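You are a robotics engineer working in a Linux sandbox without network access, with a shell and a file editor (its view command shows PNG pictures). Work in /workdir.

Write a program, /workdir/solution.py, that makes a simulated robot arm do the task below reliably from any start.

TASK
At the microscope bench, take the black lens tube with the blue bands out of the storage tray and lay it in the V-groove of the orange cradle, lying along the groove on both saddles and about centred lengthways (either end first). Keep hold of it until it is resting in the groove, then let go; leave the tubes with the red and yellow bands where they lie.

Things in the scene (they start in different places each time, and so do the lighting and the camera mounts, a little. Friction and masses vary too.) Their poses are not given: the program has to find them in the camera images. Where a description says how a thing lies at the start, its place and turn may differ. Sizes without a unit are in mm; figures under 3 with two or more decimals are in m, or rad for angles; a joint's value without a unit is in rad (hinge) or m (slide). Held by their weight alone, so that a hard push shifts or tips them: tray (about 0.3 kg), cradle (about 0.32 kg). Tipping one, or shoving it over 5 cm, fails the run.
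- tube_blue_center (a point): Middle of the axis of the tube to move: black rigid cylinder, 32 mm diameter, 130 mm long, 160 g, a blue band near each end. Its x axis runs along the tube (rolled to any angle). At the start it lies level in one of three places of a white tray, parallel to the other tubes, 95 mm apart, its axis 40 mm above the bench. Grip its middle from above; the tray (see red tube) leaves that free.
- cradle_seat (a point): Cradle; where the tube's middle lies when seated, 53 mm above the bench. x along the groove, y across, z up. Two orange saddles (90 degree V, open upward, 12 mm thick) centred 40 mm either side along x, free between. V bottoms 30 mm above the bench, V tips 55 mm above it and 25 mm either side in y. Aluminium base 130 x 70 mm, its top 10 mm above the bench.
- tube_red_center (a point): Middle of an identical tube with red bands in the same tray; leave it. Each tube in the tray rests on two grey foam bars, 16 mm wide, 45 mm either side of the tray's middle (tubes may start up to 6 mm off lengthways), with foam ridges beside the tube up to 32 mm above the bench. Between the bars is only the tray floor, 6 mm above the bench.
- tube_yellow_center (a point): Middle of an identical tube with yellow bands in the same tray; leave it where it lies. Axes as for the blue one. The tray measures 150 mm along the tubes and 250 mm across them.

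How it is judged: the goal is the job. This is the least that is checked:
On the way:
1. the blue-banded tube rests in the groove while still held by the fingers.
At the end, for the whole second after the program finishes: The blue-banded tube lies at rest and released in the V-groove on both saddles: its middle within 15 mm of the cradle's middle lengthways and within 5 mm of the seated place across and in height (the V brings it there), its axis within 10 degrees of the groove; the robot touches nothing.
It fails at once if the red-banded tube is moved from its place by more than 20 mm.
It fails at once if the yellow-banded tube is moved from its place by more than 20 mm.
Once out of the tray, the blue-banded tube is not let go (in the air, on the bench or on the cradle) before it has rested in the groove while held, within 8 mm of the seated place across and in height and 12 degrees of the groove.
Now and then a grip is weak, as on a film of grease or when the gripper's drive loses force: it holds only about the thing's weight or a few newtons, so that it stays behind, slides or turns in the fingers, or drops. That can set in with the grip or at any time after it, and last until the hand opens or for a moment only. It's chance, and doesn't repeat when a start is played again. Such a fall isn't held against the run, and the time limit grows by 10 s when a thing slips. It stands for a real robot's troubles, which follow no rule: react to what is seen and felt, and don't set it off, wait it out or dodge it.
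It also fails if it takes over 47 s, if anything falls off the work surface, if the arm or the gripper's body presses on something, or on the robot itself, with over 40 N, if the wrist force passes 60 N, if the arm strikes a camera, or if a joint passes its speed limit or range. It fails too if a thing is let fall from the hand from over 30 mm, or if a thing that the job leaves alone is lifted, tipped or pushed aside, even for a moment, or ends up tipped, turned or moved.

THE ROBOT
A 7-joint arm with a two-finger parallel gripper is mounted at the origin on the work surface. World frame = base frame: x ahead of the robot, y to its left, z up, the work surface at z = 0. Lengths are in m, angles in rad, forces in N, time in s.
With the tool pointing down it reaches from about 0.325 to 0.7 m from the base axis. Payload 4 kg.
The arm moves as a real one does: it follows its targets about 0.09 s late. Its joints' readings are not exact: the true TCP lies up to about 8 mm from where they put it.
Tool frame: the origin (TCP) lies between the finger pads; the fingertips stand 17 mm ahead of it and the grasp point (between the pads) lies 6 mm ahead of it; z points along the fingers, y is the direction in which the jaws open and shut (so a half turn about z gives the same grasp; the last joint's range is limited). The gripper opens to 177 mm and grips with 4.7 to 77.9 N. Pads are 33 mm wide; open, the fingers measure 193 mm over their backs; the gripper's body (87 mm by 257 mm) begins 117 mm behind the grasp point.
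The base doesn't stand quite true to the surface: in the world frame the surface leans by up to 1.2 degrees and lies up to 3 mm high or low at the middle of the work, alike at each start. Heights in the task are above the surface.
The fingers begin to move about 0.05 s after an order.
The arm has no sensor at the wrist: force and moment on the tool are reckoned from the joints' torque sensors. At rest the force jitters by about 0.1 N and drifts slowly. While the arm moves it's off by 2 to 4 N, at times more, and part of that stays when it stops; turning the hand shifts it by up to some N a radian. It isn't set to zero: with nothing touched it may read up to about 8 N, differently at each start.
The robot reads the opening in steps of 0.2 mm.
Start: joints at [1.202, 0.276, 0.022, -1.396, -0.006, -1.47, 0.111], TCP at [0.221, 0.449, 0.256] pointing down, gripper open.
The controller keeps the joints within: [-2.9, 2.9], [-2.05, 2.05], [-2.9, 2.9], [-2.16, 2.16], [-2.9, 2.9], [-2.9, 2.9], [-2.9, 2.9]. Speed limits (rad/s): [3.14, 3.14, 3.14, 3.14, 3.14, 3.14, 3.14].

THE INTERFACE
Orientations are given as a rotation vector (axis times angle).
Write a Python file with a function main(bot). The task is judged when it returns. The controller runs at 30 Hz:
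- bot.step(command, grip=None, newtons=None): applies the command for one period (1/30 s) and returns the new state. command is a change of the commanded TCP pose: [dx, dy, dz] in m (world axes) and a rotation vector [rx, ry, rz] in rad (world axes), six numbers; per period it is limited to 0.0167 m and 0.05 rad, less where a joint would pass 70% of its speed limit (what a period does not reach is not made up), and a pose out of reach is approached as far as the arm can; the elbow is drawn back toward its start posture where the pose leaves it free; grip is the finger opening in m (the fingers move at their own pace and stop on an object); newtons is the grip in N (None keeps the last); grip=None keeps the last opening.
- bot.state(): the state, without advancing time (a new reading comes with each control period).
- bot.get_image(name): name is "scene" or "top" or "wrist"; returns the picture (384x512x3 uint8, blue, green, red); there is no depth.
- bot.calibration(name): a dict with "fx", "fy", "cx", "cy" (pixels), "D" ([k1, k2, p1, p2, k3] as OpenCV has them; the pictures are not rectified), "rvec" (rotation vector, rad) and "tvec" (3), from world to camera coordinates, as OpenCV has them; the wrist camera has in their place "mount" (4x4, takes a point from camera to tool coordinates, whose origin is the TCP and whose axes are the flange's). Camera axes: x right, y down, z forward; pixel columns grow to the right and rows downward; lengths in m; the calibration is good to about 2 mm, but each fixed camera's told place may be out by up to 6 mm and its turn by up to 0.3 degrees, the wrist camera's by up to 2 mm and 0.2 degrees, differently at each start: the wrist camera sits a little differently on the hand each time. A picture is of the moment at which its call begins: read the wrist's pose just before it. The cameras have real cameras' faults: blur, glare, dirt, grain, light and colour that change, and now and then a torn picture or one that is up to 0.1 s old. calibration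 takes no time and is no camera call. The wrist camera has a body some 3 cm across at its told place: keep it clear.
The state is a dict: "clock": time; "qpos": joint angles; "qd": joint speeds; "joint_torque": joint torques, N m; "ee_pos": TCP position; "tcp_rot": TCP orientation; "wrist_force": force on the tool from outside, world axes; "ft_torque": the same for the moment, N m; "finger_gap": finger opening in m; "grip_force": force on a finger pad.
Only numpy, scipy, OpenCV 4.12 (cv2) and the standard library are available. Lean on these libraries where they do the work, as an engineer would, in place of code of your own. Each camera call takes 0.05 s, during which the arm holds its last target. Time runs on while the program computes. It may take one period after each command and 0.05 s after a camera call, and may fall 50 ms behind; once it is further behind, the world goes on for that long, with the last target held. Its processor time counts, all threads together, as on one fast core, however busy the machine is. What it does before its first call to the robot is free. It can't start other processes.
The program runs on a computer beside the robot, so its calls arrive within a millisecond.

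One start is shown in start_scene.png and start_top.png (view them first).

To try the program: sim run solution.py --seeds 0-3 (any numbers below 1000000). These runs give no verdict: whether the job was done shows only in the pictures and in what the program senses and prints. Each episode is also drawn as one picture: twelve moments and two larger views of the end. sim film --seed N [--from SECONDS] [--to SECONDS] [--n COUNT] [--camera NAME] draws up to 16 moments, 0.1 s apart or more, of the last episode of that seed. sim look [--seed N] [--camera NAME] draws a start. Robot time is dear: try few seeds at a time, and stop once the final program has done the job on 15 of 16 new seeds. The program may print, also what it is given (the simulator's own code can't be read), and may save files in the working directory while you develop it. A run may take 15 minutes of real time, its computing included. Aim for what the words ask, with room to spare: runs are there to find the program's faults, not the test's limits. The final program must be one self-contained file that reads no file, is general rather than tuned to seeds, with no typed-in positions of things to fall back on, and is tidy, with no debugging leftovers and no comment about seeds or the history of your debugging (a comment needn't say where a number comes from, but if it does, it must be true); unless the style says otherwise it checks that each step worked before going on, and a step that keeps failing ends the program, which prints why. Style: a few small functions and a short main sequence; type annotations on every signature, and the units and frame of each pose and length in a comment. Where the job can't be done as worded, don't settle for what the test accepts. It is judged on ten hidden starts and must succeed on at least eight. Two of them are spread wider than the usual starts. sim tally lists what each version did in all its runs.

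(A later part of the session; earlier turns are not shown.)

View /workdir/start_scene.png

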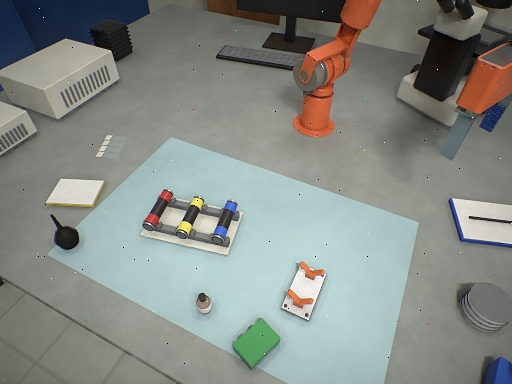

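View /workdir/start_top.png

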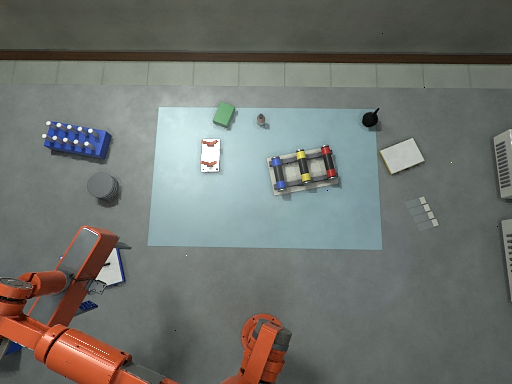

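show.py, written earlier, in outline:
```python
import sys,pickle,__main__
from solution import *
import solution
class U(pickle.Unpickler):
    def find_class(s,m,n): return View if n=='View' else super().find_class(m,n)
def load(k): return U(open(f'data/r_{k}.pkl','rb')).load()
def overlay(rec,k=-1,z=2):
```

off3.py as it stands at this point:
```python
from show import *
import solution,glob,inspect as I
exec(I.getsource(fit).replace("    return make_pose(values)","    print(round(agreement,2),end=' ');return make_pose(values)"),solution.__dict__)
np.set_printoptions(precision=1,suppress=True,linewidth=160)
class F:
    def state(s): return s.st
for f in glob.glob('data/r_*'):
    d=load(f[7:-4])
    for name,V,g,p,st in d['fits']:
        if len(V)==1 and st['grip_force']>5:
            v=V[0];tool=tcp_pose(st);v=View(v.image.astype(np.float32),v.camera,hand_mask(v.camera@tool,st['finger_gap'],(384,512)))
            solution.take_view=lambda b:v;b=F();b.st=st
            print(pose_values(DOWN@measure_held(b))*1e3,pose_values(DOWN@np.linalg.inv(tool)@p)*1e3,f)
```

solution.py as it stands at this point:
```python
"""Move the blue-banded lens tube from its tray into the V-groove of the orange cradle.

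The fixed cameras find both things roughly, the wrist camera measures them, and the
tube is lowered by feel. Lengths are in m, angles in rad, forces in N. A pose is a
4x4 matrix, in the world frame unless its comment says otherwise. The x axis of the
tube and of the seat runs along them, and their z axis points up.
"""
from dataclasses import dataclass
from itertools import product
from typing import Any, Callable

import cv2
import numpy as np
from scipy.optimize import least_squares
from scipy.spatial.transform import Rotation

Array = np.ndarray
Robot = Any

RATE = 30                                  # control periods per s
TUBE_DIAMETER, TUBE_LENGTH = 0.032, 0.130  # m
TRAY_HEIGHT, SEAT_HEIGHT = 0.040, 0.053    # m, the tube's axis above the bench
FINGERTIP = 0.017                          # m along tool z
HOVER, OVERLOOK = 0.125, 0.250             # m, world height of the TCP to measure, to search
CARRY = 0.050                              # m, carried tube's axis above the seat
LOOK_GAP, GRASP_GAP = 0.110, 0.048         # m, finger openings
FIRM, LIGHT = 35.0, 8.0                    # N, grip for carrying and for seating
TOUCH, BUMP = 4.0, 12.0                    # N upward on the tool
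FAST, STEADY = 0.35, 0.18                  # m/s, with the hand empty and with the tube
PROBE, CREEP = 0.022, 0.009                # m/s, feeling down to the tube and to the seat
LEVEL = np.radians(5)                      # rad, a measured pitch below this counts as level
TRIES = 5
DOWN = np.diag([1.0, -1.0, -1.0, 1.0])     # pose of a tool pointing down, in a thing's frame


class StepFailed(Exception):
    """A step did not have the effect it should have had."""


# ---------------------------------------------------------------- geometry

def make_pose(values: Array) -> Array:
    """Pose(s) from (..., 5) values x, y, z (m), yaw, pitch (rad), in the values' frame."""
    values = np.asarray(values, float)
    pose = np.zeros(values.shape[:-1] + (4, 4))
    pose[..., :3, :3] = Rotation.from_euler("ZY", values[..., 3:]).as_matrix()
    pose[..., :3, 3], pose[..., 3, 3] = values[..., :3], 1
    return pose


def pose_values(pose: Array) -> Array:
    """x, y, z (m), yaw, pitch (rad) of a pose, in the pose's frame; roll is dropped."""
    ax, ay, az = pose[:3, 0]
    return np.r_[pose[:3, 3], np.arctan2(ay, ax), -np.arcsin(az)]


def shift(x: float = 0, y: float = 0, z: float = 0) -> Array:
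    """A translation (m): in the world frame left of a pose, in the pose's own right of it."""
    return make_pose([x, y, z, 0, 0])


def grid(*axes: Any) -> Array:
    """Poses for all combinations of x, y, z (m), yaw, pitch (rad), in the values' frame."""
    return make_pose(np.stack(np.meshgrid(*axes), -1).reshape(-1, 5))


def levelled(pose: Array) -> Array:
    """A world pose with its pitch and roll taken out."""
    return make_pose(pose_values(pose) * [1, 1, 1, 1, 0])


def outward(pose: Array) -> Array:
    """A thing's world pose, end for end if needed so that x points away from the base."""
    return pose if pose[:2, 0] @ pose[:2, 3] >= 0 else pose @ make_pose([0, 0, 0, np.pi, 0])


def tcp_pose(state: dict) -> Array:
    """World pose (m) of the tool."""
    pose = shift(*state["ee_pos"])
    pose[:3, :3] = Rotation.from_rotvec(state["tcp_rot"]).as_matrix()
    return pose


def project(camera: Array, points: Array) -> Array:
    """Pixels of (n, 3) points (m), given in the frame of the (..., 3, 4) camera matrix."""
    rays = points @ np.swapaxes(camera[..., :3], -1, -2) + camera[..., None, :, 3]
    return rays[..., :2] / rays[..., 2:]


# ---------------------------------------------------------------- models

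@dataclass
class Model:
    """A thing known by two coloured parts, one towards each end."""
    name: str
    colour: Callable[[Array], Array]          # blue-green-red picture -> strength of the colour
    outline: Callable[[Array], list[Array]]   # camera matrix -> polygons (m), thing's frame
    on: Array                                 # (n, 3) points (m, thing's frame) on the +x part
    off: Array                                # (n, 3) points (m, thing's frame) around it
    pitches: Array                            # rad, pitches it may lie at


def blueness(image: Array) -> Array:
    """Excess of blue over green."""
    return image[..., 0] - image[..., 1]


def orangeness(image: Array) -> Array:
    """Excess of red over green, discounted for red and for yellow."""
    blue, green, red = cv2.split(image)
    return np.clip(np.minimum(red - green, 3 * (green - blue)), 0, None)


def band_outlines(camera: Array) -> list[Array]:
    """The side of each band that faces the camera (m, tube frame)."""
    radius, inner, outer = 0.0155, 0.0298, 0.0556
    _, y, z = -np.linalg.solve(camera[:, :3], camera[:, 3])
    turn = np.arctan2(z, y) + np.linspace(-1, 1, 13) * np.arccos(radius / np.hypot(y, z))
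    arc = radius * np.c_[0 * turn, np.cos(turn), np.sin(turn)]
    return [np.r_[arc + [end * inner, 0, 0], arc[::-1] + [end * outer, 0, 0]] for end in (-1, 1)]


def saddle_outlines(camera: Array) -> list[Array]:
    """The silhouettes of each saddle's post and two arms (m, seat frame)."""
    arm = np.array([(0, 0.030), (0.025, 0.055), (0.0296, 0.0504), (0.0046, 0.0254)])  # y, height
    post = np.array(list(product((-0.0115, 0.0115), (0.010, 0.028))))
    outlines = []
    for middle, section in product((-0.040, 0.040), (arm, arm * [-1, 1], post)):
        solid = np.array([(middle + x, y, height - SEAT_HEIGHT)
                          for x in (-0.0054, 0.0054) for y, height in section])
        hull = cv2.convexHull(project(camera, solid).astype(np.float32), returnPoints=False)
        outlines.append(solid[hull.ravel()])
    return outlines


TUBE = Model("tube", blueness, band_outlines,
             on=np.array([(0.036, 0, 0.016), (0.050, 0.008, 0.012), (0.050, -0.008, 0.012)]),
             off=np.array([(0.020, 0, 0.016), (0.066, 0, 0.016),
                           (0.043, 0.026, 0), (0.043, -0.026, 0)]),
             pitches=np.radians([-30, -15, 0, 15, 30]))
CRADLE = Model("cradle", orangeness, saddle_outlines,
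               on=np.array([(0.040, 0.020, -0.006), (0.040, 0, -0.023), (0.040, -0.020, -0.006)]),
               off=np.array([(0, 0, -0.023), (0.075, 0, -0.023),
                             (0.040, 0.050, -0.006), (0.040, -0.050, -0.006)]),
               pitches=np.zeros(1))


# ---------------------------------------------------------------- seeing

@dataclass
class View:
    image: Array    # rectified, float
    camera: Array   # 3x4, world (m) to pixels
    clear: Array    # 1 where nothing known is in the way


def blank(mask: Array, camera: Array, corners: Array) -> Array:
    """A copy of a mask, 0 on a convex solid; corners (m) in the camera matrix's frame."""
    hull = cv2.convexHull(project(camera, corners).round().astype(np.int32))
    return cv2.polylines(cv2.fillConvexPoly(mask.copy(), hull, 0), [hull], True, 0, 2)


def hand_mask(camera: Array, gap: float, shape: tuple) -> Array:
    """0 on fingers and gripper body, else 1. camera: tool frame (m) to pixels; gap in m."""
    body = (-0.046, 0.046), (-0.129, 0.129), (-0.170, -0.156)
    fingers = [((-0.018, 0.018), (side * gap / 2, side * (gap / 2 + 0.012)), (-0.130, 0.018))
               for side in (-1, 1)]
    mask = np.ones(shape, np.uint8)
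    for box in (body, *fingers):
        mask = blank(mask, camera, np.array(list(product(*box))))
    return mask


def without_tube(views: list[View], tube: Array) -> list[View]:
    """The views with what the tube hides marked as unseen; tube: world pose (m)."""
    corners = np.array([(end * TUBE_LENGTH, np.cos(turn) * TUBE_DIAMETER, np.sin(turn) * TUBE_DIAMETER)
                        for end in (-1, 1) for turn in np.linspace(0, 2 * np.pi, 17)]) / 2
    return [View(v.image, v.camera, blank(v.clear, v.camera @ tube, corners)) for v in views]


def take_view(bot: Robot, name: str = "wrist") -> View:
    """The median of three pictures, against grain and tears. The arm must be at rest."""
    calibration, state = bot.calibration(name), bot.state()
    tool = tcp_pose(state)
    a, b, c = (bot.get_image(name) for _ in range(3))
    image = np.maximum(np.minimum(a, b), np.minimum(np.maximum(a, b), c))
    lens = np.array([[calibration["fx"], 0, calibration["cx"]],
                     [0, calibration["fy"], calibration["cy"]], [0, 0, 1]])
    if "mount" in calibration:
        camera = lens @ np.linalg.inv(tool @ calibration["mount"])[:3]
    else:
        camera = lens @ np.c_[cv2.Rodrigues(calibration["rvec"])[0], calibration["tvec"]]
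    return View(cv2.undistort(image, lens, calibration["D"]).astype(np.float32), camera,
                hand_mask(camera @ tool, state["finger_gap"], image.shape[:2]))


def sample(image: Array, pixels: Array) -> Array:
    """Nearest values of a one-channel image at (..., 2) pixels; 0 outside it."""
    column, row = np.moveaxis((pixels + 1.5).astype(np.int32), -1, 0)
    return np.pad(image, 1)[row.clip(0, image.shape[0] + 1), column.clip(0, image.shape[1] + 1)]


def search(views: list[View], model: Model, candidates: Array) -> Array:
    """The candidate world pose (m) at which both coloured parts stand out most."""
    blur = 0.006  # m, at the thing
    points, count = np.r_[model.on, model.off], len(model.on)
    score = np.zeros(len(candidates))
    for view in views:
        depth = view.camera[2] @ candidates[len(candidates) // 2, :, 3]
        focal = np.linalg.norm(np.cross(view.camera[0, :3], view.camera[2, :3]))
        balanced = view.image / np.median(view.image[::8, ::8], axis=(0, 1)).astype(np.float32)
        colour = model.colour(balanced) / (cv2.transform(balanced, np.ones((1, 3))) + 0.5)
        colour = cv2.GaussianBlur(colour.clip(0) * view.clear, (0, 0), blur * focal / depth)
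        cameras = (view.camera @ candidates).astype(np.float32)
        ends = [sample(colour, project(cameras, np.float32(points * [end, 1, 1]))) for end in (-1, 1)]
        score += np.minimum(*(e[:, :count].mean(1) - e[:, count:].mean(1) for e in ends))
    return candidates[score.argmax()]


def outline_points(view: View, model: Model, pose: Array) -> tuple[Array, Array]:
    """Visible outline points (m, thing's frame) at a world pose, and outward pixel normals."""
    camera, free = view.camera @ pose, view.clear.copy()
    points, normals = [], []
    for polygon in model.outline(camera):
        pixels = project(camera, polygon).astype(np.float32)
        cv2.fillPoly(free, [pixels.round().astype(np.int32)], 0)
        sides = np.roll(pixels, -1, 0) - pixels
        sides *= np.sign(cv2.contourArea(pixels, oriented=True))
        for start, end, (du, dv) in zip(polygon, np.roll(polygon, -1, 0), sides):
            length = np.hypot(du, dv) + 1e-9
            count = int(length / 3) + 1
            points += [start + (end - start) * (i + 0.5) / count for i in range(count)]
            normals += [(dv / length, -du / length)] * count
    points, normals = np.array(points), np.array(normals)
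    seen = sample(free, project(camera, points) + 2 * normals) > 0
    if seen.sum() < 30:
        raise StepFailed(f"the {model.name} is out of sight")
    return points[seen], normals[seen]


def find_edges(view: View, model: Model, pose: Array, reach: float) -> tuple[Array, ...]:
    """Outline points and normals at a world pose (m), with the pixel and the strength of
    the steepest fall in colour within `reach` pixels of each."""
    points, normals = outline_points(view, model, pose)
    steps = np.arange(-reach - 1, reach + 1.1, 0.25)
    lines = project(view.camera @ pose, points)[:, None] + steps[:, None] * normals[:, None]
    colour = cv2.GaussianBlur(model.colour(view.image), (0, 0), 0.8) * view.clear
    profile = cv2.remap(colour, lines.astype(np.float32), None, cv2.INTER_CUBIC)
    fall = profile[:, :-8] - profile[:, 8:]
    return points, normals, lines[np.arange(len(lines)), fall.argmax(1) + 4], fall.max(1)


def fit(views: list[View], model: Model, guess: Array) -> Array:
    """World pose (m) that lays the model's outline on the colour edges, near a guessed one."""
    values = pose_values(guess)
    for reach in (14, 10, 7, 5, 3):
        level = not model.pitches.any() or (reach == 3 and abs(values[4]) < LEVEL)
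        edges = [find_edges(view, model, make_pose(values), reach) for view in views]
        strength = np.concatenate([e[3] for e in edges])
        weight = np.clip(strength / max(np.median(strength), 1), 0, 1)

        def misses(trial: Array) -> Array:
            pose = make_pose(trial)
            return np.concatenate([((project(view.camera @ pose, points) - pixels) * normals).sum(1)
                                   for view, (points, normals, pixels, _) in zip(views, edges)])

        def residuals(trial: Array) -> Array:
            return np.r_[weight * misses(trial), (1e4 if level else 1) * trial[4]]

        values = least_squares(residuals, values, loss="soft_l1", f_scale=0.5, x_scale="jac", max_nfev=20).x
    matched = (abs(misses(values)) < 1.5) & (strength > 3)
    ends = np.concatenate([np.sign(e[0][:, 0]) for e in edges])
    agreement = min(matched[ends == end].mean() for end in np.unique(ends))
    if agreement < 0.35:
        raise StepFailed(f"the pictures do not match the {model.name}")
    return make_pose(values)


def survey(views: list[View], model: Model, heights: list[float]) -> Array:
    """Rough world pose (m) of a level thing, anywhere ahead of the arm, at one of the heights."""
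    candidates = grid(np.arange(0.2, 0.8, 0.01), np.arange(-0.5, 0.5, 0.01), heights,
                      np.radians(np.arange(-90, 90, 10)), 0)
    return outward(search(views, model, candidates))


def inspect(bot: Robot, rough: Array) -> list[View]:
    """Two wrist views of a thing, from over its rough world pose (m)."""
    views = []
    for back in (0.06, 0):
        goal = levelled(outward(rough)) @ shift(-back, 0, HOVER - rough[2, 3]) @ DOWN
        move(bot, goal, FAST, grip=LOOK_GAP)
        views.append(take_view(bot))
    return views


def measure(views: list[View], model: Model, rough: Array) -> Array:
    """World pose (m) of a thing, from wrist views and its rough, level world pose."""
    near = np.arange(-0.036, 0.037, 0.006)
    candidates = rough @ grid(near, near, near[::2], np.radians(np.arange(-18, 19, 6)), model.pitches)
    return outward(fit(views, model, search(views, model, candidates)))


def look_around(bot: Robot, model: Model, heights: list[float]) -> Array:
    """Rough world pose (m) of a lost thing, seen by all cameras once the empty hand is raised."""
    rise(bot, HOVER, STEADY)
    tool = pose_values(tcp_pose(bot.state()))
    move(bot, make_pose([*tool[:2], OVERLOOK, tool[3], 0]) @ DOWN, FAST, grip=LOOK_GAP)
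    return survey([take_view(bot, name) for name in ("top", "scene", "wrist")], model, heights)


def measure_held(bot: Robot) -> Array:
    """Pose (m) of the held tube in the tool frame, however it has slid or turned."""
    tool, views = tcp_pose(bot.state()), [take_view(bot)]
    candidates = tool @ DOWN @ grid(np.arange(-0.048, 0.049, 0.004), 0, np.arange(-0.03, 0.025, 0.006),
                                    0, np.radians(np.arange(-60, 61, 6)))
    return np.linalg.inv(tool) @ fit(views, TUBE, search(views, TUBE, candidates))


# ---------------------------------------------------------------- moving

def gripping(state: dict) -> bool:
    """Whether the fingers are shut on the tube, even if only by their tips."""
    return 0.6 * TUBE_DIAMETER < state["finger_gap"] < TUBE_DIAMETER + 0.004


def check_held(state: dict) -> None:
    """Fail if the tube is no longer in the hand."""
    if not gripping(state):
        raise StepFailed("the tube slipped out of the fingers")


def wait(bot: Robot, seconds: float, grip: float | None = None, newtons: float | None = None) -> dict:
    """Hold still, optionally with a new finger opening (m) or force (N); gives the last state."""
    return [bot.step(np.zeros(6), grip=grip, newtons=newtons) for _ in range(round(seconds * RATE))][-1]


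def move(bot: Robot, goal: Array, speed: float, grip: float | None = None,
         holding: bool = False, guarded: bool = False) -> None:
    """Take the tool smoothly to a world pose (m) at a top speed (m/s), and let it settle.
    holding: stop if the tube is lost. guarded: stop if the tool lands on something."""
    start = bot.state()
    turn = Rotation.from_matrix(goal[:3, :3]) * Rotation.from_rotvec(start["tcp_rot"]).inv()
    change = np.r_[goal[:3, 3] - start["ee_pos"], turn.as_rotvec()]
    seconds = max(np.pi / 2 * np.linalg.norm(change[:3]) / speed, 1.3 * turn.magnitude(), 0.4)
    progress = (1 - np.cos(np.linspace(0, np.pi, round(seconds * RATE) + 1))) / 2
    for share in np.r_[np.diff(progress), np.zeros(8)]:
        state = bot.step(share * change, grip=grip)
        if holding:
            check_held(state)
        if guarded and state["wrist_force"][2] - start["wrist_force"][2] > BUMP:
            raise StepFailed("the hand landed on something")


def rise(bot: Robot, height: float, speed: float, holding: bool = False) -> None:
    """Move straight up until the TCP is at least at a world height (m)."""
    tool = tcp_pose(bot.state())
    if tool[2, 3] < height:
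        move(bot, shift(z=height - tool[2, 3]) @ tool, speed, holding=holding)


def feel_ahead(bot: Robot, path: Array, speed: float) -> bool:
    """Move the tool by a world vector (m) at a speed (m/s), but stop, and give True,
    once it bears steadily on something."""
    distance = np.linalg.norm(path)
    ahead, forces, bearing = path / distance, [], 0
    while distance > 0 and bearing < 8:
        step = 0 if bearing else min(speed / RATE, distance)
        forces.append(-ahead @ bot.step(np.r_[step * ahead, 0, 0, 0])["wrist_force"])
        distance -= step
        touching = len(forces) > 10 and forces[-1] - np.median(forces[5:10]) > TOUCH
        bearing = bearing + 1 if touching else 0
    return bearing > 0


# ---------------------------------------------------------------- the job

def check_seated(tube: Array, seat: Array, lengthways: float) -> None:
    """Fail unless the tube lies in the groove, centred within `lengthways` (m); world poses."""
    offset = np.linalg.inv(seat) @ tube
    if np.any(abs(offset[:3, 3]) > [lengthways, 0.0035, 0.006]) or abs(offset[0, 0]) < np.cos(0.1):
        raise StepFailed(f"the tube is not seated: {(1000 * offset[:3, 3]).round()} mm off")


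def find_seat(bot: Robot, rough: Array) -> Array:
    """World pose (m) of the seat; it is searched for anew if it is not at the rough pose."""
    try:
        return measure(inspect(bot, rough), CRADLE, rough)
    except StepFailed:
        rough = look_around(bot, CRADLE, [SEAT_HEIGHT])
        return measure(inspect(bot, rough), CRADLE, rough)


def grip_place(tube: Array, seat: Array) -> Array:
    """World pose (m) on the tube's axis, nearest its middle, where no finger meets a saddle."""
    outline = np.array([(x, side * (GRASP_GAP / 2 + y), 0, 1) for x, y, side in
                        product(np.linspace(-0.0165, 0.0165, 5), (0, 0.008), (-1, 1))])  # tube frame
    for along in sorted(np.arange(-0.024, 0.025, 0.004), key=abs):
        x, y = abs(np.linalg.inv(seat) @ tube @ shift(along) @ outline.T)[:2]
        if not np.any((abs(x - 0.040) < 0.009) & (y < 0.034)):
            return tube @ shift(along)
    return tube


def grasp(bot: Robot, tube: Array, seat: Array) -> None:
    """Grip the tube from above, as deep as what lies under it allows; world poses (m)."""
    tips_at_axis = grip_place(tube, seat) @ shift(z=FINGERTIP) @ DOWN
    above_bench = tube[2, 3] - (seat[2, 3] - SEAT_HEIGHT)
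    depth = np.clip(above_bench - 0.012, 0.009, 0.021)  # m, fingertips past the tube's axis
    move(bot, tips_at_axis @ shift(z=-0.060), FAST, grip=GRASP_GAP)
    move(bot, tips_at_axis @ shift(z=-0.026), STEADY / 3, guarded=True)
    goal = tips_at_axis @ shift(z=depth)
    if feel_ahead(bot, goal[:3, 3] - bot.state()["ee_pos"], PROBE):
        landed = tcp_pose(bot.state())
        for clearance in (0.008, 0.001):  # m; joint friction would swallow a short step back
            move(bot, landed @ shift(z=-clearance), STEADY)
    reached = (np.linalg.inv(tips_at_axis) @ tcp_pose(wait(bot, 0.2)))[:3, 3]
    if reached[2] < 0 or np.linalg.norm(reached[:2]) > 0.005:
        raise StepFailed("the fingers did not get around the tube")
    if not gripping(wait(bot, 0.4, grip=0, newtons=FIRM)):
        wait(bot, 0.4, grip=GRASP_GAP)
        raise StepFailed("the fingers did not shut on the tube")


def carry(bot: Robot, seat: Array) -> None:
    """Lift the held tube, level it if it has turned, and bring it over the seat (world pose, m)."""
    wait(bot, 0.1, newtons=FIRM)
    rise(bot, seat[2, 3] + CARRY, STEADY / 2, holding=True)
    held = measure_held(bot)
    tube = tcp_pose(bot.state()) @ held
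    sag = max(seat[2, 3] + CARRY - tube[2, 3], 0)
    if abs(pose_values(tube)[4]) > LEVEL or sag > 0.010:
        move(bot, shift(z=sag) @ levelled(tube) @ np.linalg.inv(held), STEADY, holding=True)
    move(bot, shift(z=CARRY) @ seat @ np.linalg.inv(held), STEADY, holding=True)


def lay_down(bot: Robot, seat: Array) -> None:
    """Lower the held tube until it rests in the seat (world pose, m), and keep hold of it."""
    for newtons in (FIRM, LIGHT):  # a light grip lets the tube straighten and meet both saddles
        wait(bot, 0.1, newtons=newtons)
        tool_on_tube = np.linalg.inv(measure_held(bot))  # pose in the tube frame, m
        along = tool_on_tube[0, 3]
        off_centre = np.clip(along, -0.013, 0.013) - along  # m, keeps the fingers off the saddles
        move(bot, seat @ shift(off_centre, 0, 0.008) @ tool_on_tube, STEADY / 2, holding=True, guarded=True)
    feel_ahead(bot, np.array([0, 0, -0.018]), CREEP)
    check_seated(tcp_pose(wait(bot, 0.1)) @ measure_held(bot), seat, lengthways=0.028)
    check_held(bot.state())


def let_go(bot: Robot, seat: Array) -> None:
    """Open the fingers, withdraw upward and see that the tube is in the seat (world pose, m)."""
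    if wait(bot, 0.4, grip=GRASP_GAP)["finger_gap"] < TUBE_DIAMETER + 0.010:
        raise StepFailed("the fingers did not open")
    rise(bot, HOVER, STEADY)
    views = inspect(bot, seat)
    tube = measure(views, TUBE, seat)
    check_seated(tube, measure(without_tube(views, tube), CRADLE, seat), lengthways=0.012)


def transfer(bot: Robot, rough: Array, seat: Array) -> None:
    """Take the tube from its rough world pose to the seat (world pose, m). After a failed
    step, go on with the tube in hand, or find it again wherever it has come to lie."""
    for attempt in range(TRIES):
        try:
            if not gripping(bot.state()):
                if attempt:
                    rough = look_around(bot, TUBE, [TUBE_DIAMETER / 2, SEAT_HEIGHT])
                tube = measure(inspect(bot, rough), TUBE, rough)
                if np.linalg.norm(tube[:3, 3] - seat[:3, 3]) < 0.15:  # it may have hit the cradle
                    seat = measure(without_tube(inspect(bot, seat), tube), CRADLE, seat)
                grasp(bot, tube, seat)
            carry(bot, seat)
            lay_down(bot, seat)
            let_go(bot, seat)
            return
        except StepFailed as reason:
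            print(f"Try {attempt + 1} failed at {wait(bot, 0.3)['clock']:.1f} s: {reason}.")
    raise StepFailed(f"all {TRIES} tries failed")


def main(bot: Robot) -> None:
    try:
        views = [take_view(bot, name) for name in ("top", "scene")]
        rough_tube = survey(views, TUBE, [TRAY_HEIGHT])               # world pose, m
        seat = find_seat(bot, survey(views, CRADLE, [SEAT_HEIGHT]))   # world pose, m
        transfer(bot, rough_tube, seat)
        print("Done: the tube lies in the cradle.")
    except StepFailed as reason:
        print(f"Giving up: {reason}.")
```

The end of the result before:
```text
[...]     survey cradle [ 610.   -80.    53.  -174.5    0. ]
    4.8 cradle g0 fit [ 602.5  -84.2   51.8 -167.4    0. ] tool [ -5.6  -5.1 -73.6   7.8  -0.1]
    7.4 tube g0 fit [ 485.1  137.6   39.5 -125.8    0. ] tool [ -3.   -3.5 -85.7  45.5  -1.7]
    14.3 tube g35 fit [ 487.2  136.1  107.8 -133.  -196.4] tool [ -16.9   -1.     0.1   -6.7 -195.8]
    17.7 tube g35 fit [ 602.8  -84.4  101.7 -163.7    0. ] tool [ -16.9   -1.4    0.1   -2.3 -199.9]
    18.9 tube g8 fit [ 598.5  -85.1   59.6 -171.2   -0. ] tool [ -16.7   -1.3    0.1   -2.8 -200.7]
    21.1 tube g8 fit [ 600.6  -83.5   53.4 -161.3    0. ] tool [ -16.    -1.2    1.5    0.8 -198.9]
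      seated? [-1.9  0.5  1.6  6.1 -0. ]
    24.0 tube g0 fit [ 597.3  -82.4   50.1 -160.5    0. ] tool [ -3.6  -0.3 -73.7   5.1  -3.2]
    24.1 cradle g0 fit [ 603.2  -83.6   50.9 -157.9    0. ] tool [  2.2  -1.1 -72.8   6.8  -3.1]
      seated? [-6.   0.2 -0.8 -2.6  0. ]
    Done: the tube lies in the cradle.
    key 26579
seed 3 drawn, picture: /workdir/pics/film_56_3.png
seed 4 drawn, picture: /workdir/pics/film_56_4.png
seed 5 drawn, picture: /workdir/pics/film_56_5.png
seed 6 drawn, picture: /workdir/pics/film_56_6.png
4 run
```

```bash
cd /workdir; python3 - <<'E'
from show import *
d=load(69798)
cv2.imwrite('m.png',np.hstack([overlay(r,z=3) for r in d['fits'][3:7]]))
for r in d['fits'][5:]: print(pose_values(DOWN@np.linalg.inv(tcp_pose(r[4]))@r[2]).round(3))
for c,g,n,s in d['log']:
    if 28<s['clock']<33 and int(s['clock']*30)%5==0: print(round(s['clock'],2),np.round(s['ee_pos']*1e3,1),s['wrist_force'].round(1),round(s['grip_force'],1),s['finger_gap'])
E
```

View /workdir/m.png

```text
[ 0.02  -0.    -0.03   0.    -1.047]
[ 0.02   0.    -0.03   0.    -1.047]
[ 0.02  -0.    -0.03   0.    -1.047]
[ 0.02  -0.    -0.03   0.    -1.047]
28.01 [ 579.1 -242.9   24.2] [-2.9  1.4 -0. ] 0.0 0.047936
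28.18 [ 579.3 -242.9   21.8] [-5.5  3.1  9.6] 5.6 0.047936
28.34 [ 579.3 -242.9   21.7] [-6.1  2.9 10.1] 5.8 0.047936
28.51 [ 579.3 -242.9   21.7] [-5.9  2.8 10. ] 5.7 0.047936
28.68 [ 579.2 -242.8   21.8] [-2.7  1.3  5.2] 3.4 0.047936
28.84 [ 577.2 -242.    22.5] [-3.2  0.7 -1.7] 0.0 0.047936
29.01 [ 577.7 -242.2   25. ] [-3.5  2.7 -1.4] 0.0 0.047936
29.18 [ 578.6 -242.6   26.5] [-3.   3.6 -1.6] 0.0 0.047936
29.34 [ 579.6 -242.8   26.5] [-3.4  3.1 -2.3] 0.0 0.047936
29.51 [ 581.5 -243.3   26.5] [-4.   2.9 -2.5] 0.0 0.047936
29.68 [ 581.9 -243.4   26.4] [-4.3  2.9 -2.8] 0.0 0.047936
29.84 [ 581.9 -243.6   26.5] [-4.1  2.7 -2.7] 0.0 0.047936
30.01 [ 581.3 -243.8   26.2] [-3.8  2.5 -2.6] 0.0 0.043656
30.18 [ 581.2 -243.7   26.1] [-4.5  3.1  0.3] 35.0 0.031244
30.34 [ 581.2 -243.7   26.1] [-5.1  3.5  3.6] 35.0 0.031244
30.51 [ 581.2 -243.7   26.1] [-5.   3.6  4. ] 35.0 0.031244
30.68 [ 581.2 -243.7   26.1] [-3.3  3.1  1.2] 35.0 0.031244
30.84 [ 576.8 -242.5   32.6] [-3.8  3.3 -4.4] 35.0 0.031244
31.01 [ 579.2 -243.4   49.1] [-4.4  0.9 -4.4] 35.0 0.031244
31.18 [ 580.3 -243.1   65.4] [-3.   1.8 -4. ] 35.0 0.031244
31.34 [ 580.6 -243.1   80. ] [-2.9  1.3 -3. ] 35.0 0.031244
31.51 [ 580.7 -243.1   91. ] [-4.   0.7 -2.5] 35.0 0.031244
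31.68 [ 580.7 -243.1   96.9] [-3.5  0.5 -2.8] 35.0 0.031244
31.84 [ 580.5 -243.    97.7] [-3.4  0.6 -3.6] 35.0 0.031244
32.19 [ 580.5 -243.1   97.7] [-3.8  0.3 -3.4] 35.0 0.031244
32.36 [ 580.5 -243.2   97.7] [-3.7  0.8 -4. ] 35.0 0.031244
32.52 [ 580.6 -243.2   97.7] [-4.   0.9 -4. ] 35.0 0.031244
32.69 [ 580.7 -243.3   98.2] [-4.5  1.2 -3.7] 35.0 0.031244
32.86 [ 580.6 -243.4   99.1] [-4.9  1.5 -3.5] 35.0 0.031244
```

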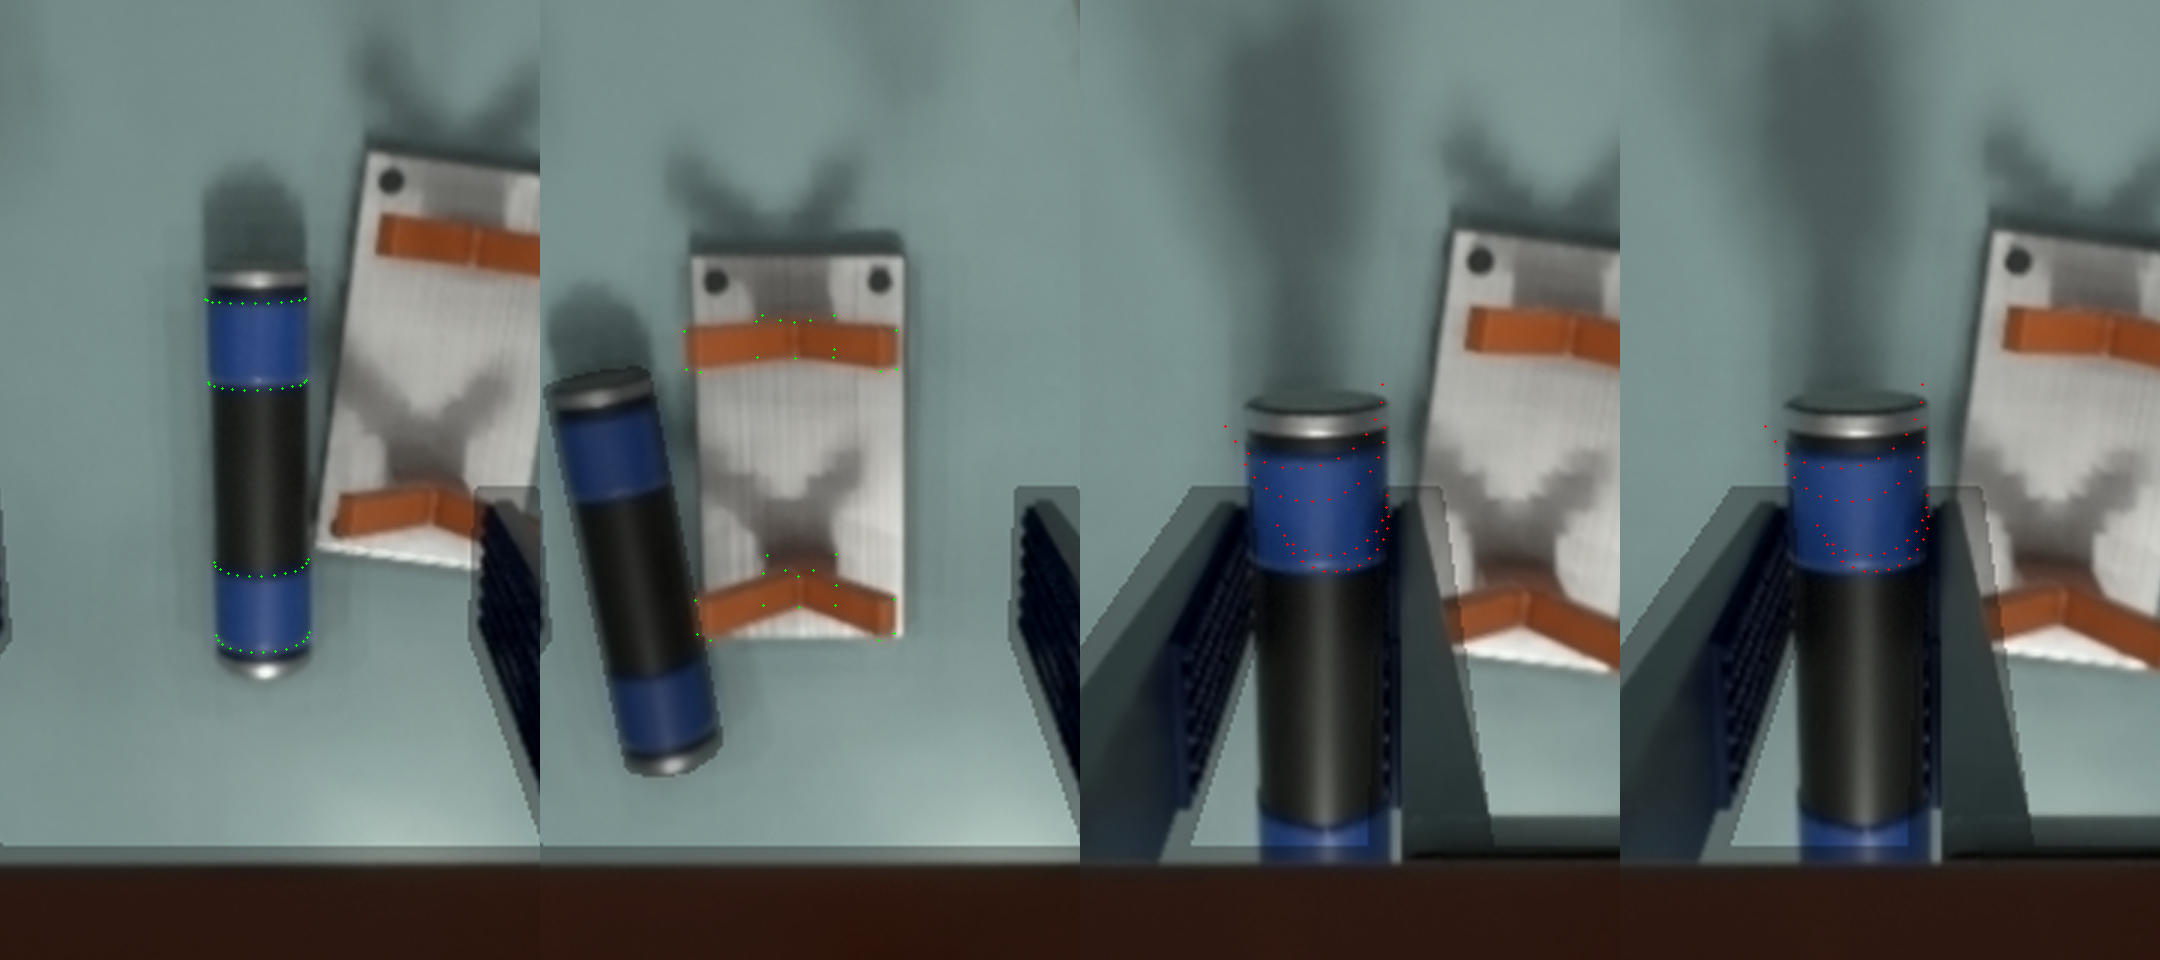

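```bash
cd /workdir; python3 - <<'E'
s=open('solution.py').read()
def rep(a,b):
    global s
    assert a in s,a
    s=s.replace(a,b)
rep('''def search(views: list[View], model: Model, candidates: Array) -> Array:
    """The candidate world pose (m) at which both coloured parts stand out most."""''','''def search(views: list[View], model: Model, candidates: Array, combine: Callable = np.minimum) -> Array:
    """The candidate world pose (m) at which the coloured parts stand out most.
    combine joins the two parts' contrasts; by default both parts must show."""''')
rep("score += np.minimum(*(","score += combine(*(")
rep('''    """Pose (m) of the held tube in the tool frame, however it has slid or turned."""''','''    """Pose (m) of the held tube in the tool frame. It may have slid or turned, and the
    gripper's body may hide one band."""''')
rep("np.arange(-0.048, 0.049, 0.004), 0,","np.arange(-0.036, 0.037, 0.004), 0,")
rep("np.arange(-60, 61, 6)","np.arange(-48, 49, 6)")
rep("search(views, TUBE, candidates))","search(views, TUBE, candidates, np.add))")
rep('''        landed = tcp_pose(bot.state())
        for clearance in (0.008, 0.001):  # m; joint friction would swallow a short step back
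            move(bot, landed @ shift(z=-clearance), STEADY)
''','''        move(bot, tcp_pose(bot.state()) @ shift(z=-0.0045), STEADY)  # takes the load off the fingertips
''')
rep("1.3 * turn.magnitude()","2.0 * turn.magnitude()")
open('solution.py','w').write(s)
E
cat > off3.py <<'E'
from show import *
import solution,glob,inspect as I
exec(I.getsource(fit).replace("    return make_pose(values)","    print(round(agreement,2),end=' ');return make_pose(values)"),solution.__dict__)
np.set_printoptions(precision=0,suppress=True,linewidth=160)
class F:
    def state(s): return s.st
for f in glob.glob('data/r_*'):
    d=load(f[7:-4])
    for name,V,g,p,st in d['fits']:
        if len(V)==1 and st['grip_force']>5:
          for cut in(384,300,270):
            v=V[0];tool=tcp_pose(st);v=View(v.image.astype(np.float32),v.camera,hand_mask(v.camera@tool,st['finger_gap'],(384,512)));v.clear[cut:]=0
            solution.take_view=lambda b:v;b=F();b.st=st
            try: print(pose_values(DOWN@measure_held(b))*1e3,end=' | ')
            except StepFailed as e: print('FAIL',end=' | ')
          print(None if p is None else pose_values(DOWN@np.linalg.inv(tool)@p)*1e3,f[7:12])
E
python3 off3.py
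```

```text
0.69 [-0.  1.  3.  1.  0.] | 0.71 [-0.  1.  3.  0.  0.] | 0.97 [-0.  1.  3. -4.  0.] | [-1.  1.  2.  0. -6.] 77194
0.83 [-0.  1.  1. -5. -4.] | 0.79 [-0.  1.  1. -6. -4.] | 0.97 [ -0.   1.  -0. -15.  -4.] | [-1.  1. -1. -4. -1.] 77194
0.78 [-0.  1.  1. -2.  1.] | 0.75 [-0.  1.  1. -9.  1.] | 0.97 [ -0.   1.   1. -14.   1.] | [-0.  1. -0. -3. -9.] 77194
0.86 [ 1. -1.  8. -3.  1.] | 0.67 [ 1. -1.  9. -1.  1.] | 0.95 [ 1. -1.  7. -0.  1.] | [ 1. -1.  6. -2.  4.] 47613
0.8 [ 1. -1.  8. -3.  4.] | 0.67 [ 2. -1. 10. -3.  4.] | 0.97 [ 1. -0.  8. -8.  4.] | [ 1. -0.  7. -4. -4.] 47613
0.81 [ 1. -1.  8. -1. -2.] | 0.69 [ 2. -1. 10. -3. -2.] | 0.97 [ 1. -0.  7. -7. -2.] | [  1.  -0.   7.  -2. -10.] 47613
0.84 [ 2.  0.  7. -2.  1.] | 0.52 [ 2.  0.  8. -2.  1.] | 0.95 [1. 0. 5. 0. 1.] | [ 1.  0.  6. -2.  1.] 25081
0.79 [ 2. -0. -4.  1. -1.] | 0.83 [ 2.  0. -4.  0. -1.] | 0.93 [ 1.  0. -6. -5. -1.] | [ 1.  0. -5.  1. -1.] 25081
0.76 [ 2. -0. -4. -0. -1.] | 0.8 [ 2. -0. -4. -2. -1.] | 0.96 [ 2.  0. -4. -8. -1.] | [ 2. -0. -4. -0. -1.] 25081
0.76 [ 2. -0. -4. -1.  2.] | 0.8 [ 2. -0. -4. -4.  2.] | 0.97 [ 2. -0. -4.  2.  2.] | [ 2. -0. -4. -2.  2.] 25081
0.83 [   5.    1.    6.   -2. -431.] | 0.77 [   6.    1.    6.   -1. -437.] | 0.49 [  3.  -1.  67.  70. 923.] | [   5.    2.    5.   -1. -429.] 61994
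0.7 [   4.   -1.    6.   -7. -432.] | 0.7 [   4.   -1.    4.   -7. -432.] | 0.47 [ -6.  -0.  43.  24. 748.] | [   4.   -1.    6.   -6. -432.] 61994
0.71 [   4.   -0.    6.    0. -432.] | 0.68 [   4.   -0.    4.    1. -432.] | 0.42 [ -5.  -2.  47.  69. 749.] | [   4.   -0.    5.    0. -432.] 61994
0.72 [   4.   -0.    5.    0. -433.] | 0.72 [   4.   -0.    5.    1. -433.] | 0.52 [ -4.  -1.  51.  53. 804.] | [   5.   -1.    6.    0. -433.] 61994
0.78 [ -17.   -1.   -0.   -3. -195.] | 0.85 [ -18.    1.   -0.  -31. -178.] | 0.85 [ -18.    1.   -0.  -31. -178.] | [ -17.   -1.    0.   -7. -196.] 26579
0.72 [ -17.   -1.   -0.   -2. -200.] | FAIL | 0.87 [ -18.   -0.   -2.  -14. -200.] | [ -17.   -1.    0.   -2. -200.] 26579
0.72 [ -17.   -1.    0.   -2. -201.] | FAIL | 0.82 [ -17.   -2.   -0.    5. -201.] | [ -17.   -1.    0.   -3. -201.] 26579
0.73 [ -16.   -1.    1.   -2. -199.] | 0.5 [ -16.   -0.    1.  -12. -199.] | 0.89 [ -16.   -0.    0.  -15. -199.] | [ -16.   -1.    2.    1. -199.] 26579
0.83 [ 1. -1.  6. -4.  0.] | 0.7 [ 1. -1.  8. -1.  0.] | 0.96 [ 1. -1.  6.  5.  0.] | [ 1. -1.  5. -5. -6.] 98854
0.89 [ 1. -1.  7. -5. -6.] | 0.71 [ 1. -1.  8. -3. -6.] | 0.92 [ 1. -1.  8. -0. -6.] | [  1.  -1.   6.  -8. -28.] 98854
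0.81 [  1.  -1.   7.  -6. -28.] | 0.66 [  1.  -1.   9.  -3. -28.] | 0.95 [  1.  -1.   8.  -9. -28.] | [  1.  -1.   7.  -9. -48.] 98854
0.82 [ 1. -1.  5.  2.  1.] | 0.72 [ 1. -1.  5.  5.  1.] | 0.96 [ 0. -1.  4.  9.  1.] | [ 1. -1.  5.  2.  1.] 69798
0.83 [-25.  -1. -12.   8.   5.] | 0.96 [-25.  -1. -13.  10.   5.] | 0.96 [-25.  -1. -13.  10.   5.] | None 69798
0.75 [-25.  -1. -12.   6.   5.] | 0.92 [-25.  -1. -13.   9.   5.] | 0.92 [-25.  -1. -13.   9.   5.] | None 69798
0.83 [-24.  -1. -12.   8.   6.] | 0.96 [-25.  -1. -12.   3.   6.] | 0.96 [-25.  -1. -12.   3.   6.] | None 69798
0.7 [-25.  -1. -12.   3.   6.] | 0.94 [-25.  -1. -13.   2.   6.] | 0.94 [-25.  -1. -13.   2.   6.] | None 69798
0.96 [ -4.  -2.  -0.  -5. 422.] | 0.81 [ -4.  -2.   0.  -4. 424.] | 0.93 [ -4.  -2.   3. -12. 455.] | [ -4.  -2.  -0.  -6. 418.] 14432
0.94 [ -5.  -0.  -0.  -4. 419.] | 0.67 [ -5.  -0.   0. -10. 419.] | 0.96 [ -5.  -0.  -3.  -5. 419.] | [ -5.  -0.  -0.  -4. 419.] 14432
0.94 [ -5.  -1.  -1.  -9. 419.] | 0.92 [ -5.  -1.  -1. -10. 419.] | 0.96 [ -5.  -1.  -1.  -2. 419.] | [ -5.  -1.  -1.  -7. 419.] 14432
0.97 [ -8.  -1.  -6. -12. 421.] | 0.86 [ -8.  -1.  -3.  -7. 421.] | 0.97 [ -9.  -1.  -8.  -0. 421.] | [ -8.  -1.  -6. -11. 421.] 14432
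0.8 [ 1. -0.  6. -3.  1.] | 0.64 [  1.   0.   7. -15.   1.] | 0.99 [  1.   0.   6. -11.   1.] | [ 1.  0.  6. -4.  1.] 97039
0.83 [  2.  -0.  -3.   5. -74.] | 0.8 [  1.  -0.  -4.   2. -74.] | 0.89 [  1.   1.  -5. -12. -74.] | [  0.  -0.  -6.   6. -74.] 97039
0.78 [  1.  -1.  -4.   3. -73.] | 0.77 [  1.  -1.  -3.  -3. -73.] | 0.97 [  1.  -0.  -4. -13. -73.] | [  1.  -1.  -4.   2. -73.] 97039
0.76 [  2.  -0.  -3.   5. -73.] | 0.73 [  2.  -0.  -3.  -3. -73.] | 0.97 [  2.   0.  -4.  -6. -73.] | [  1.  -0.  -3.   5. -73.] 97039
```

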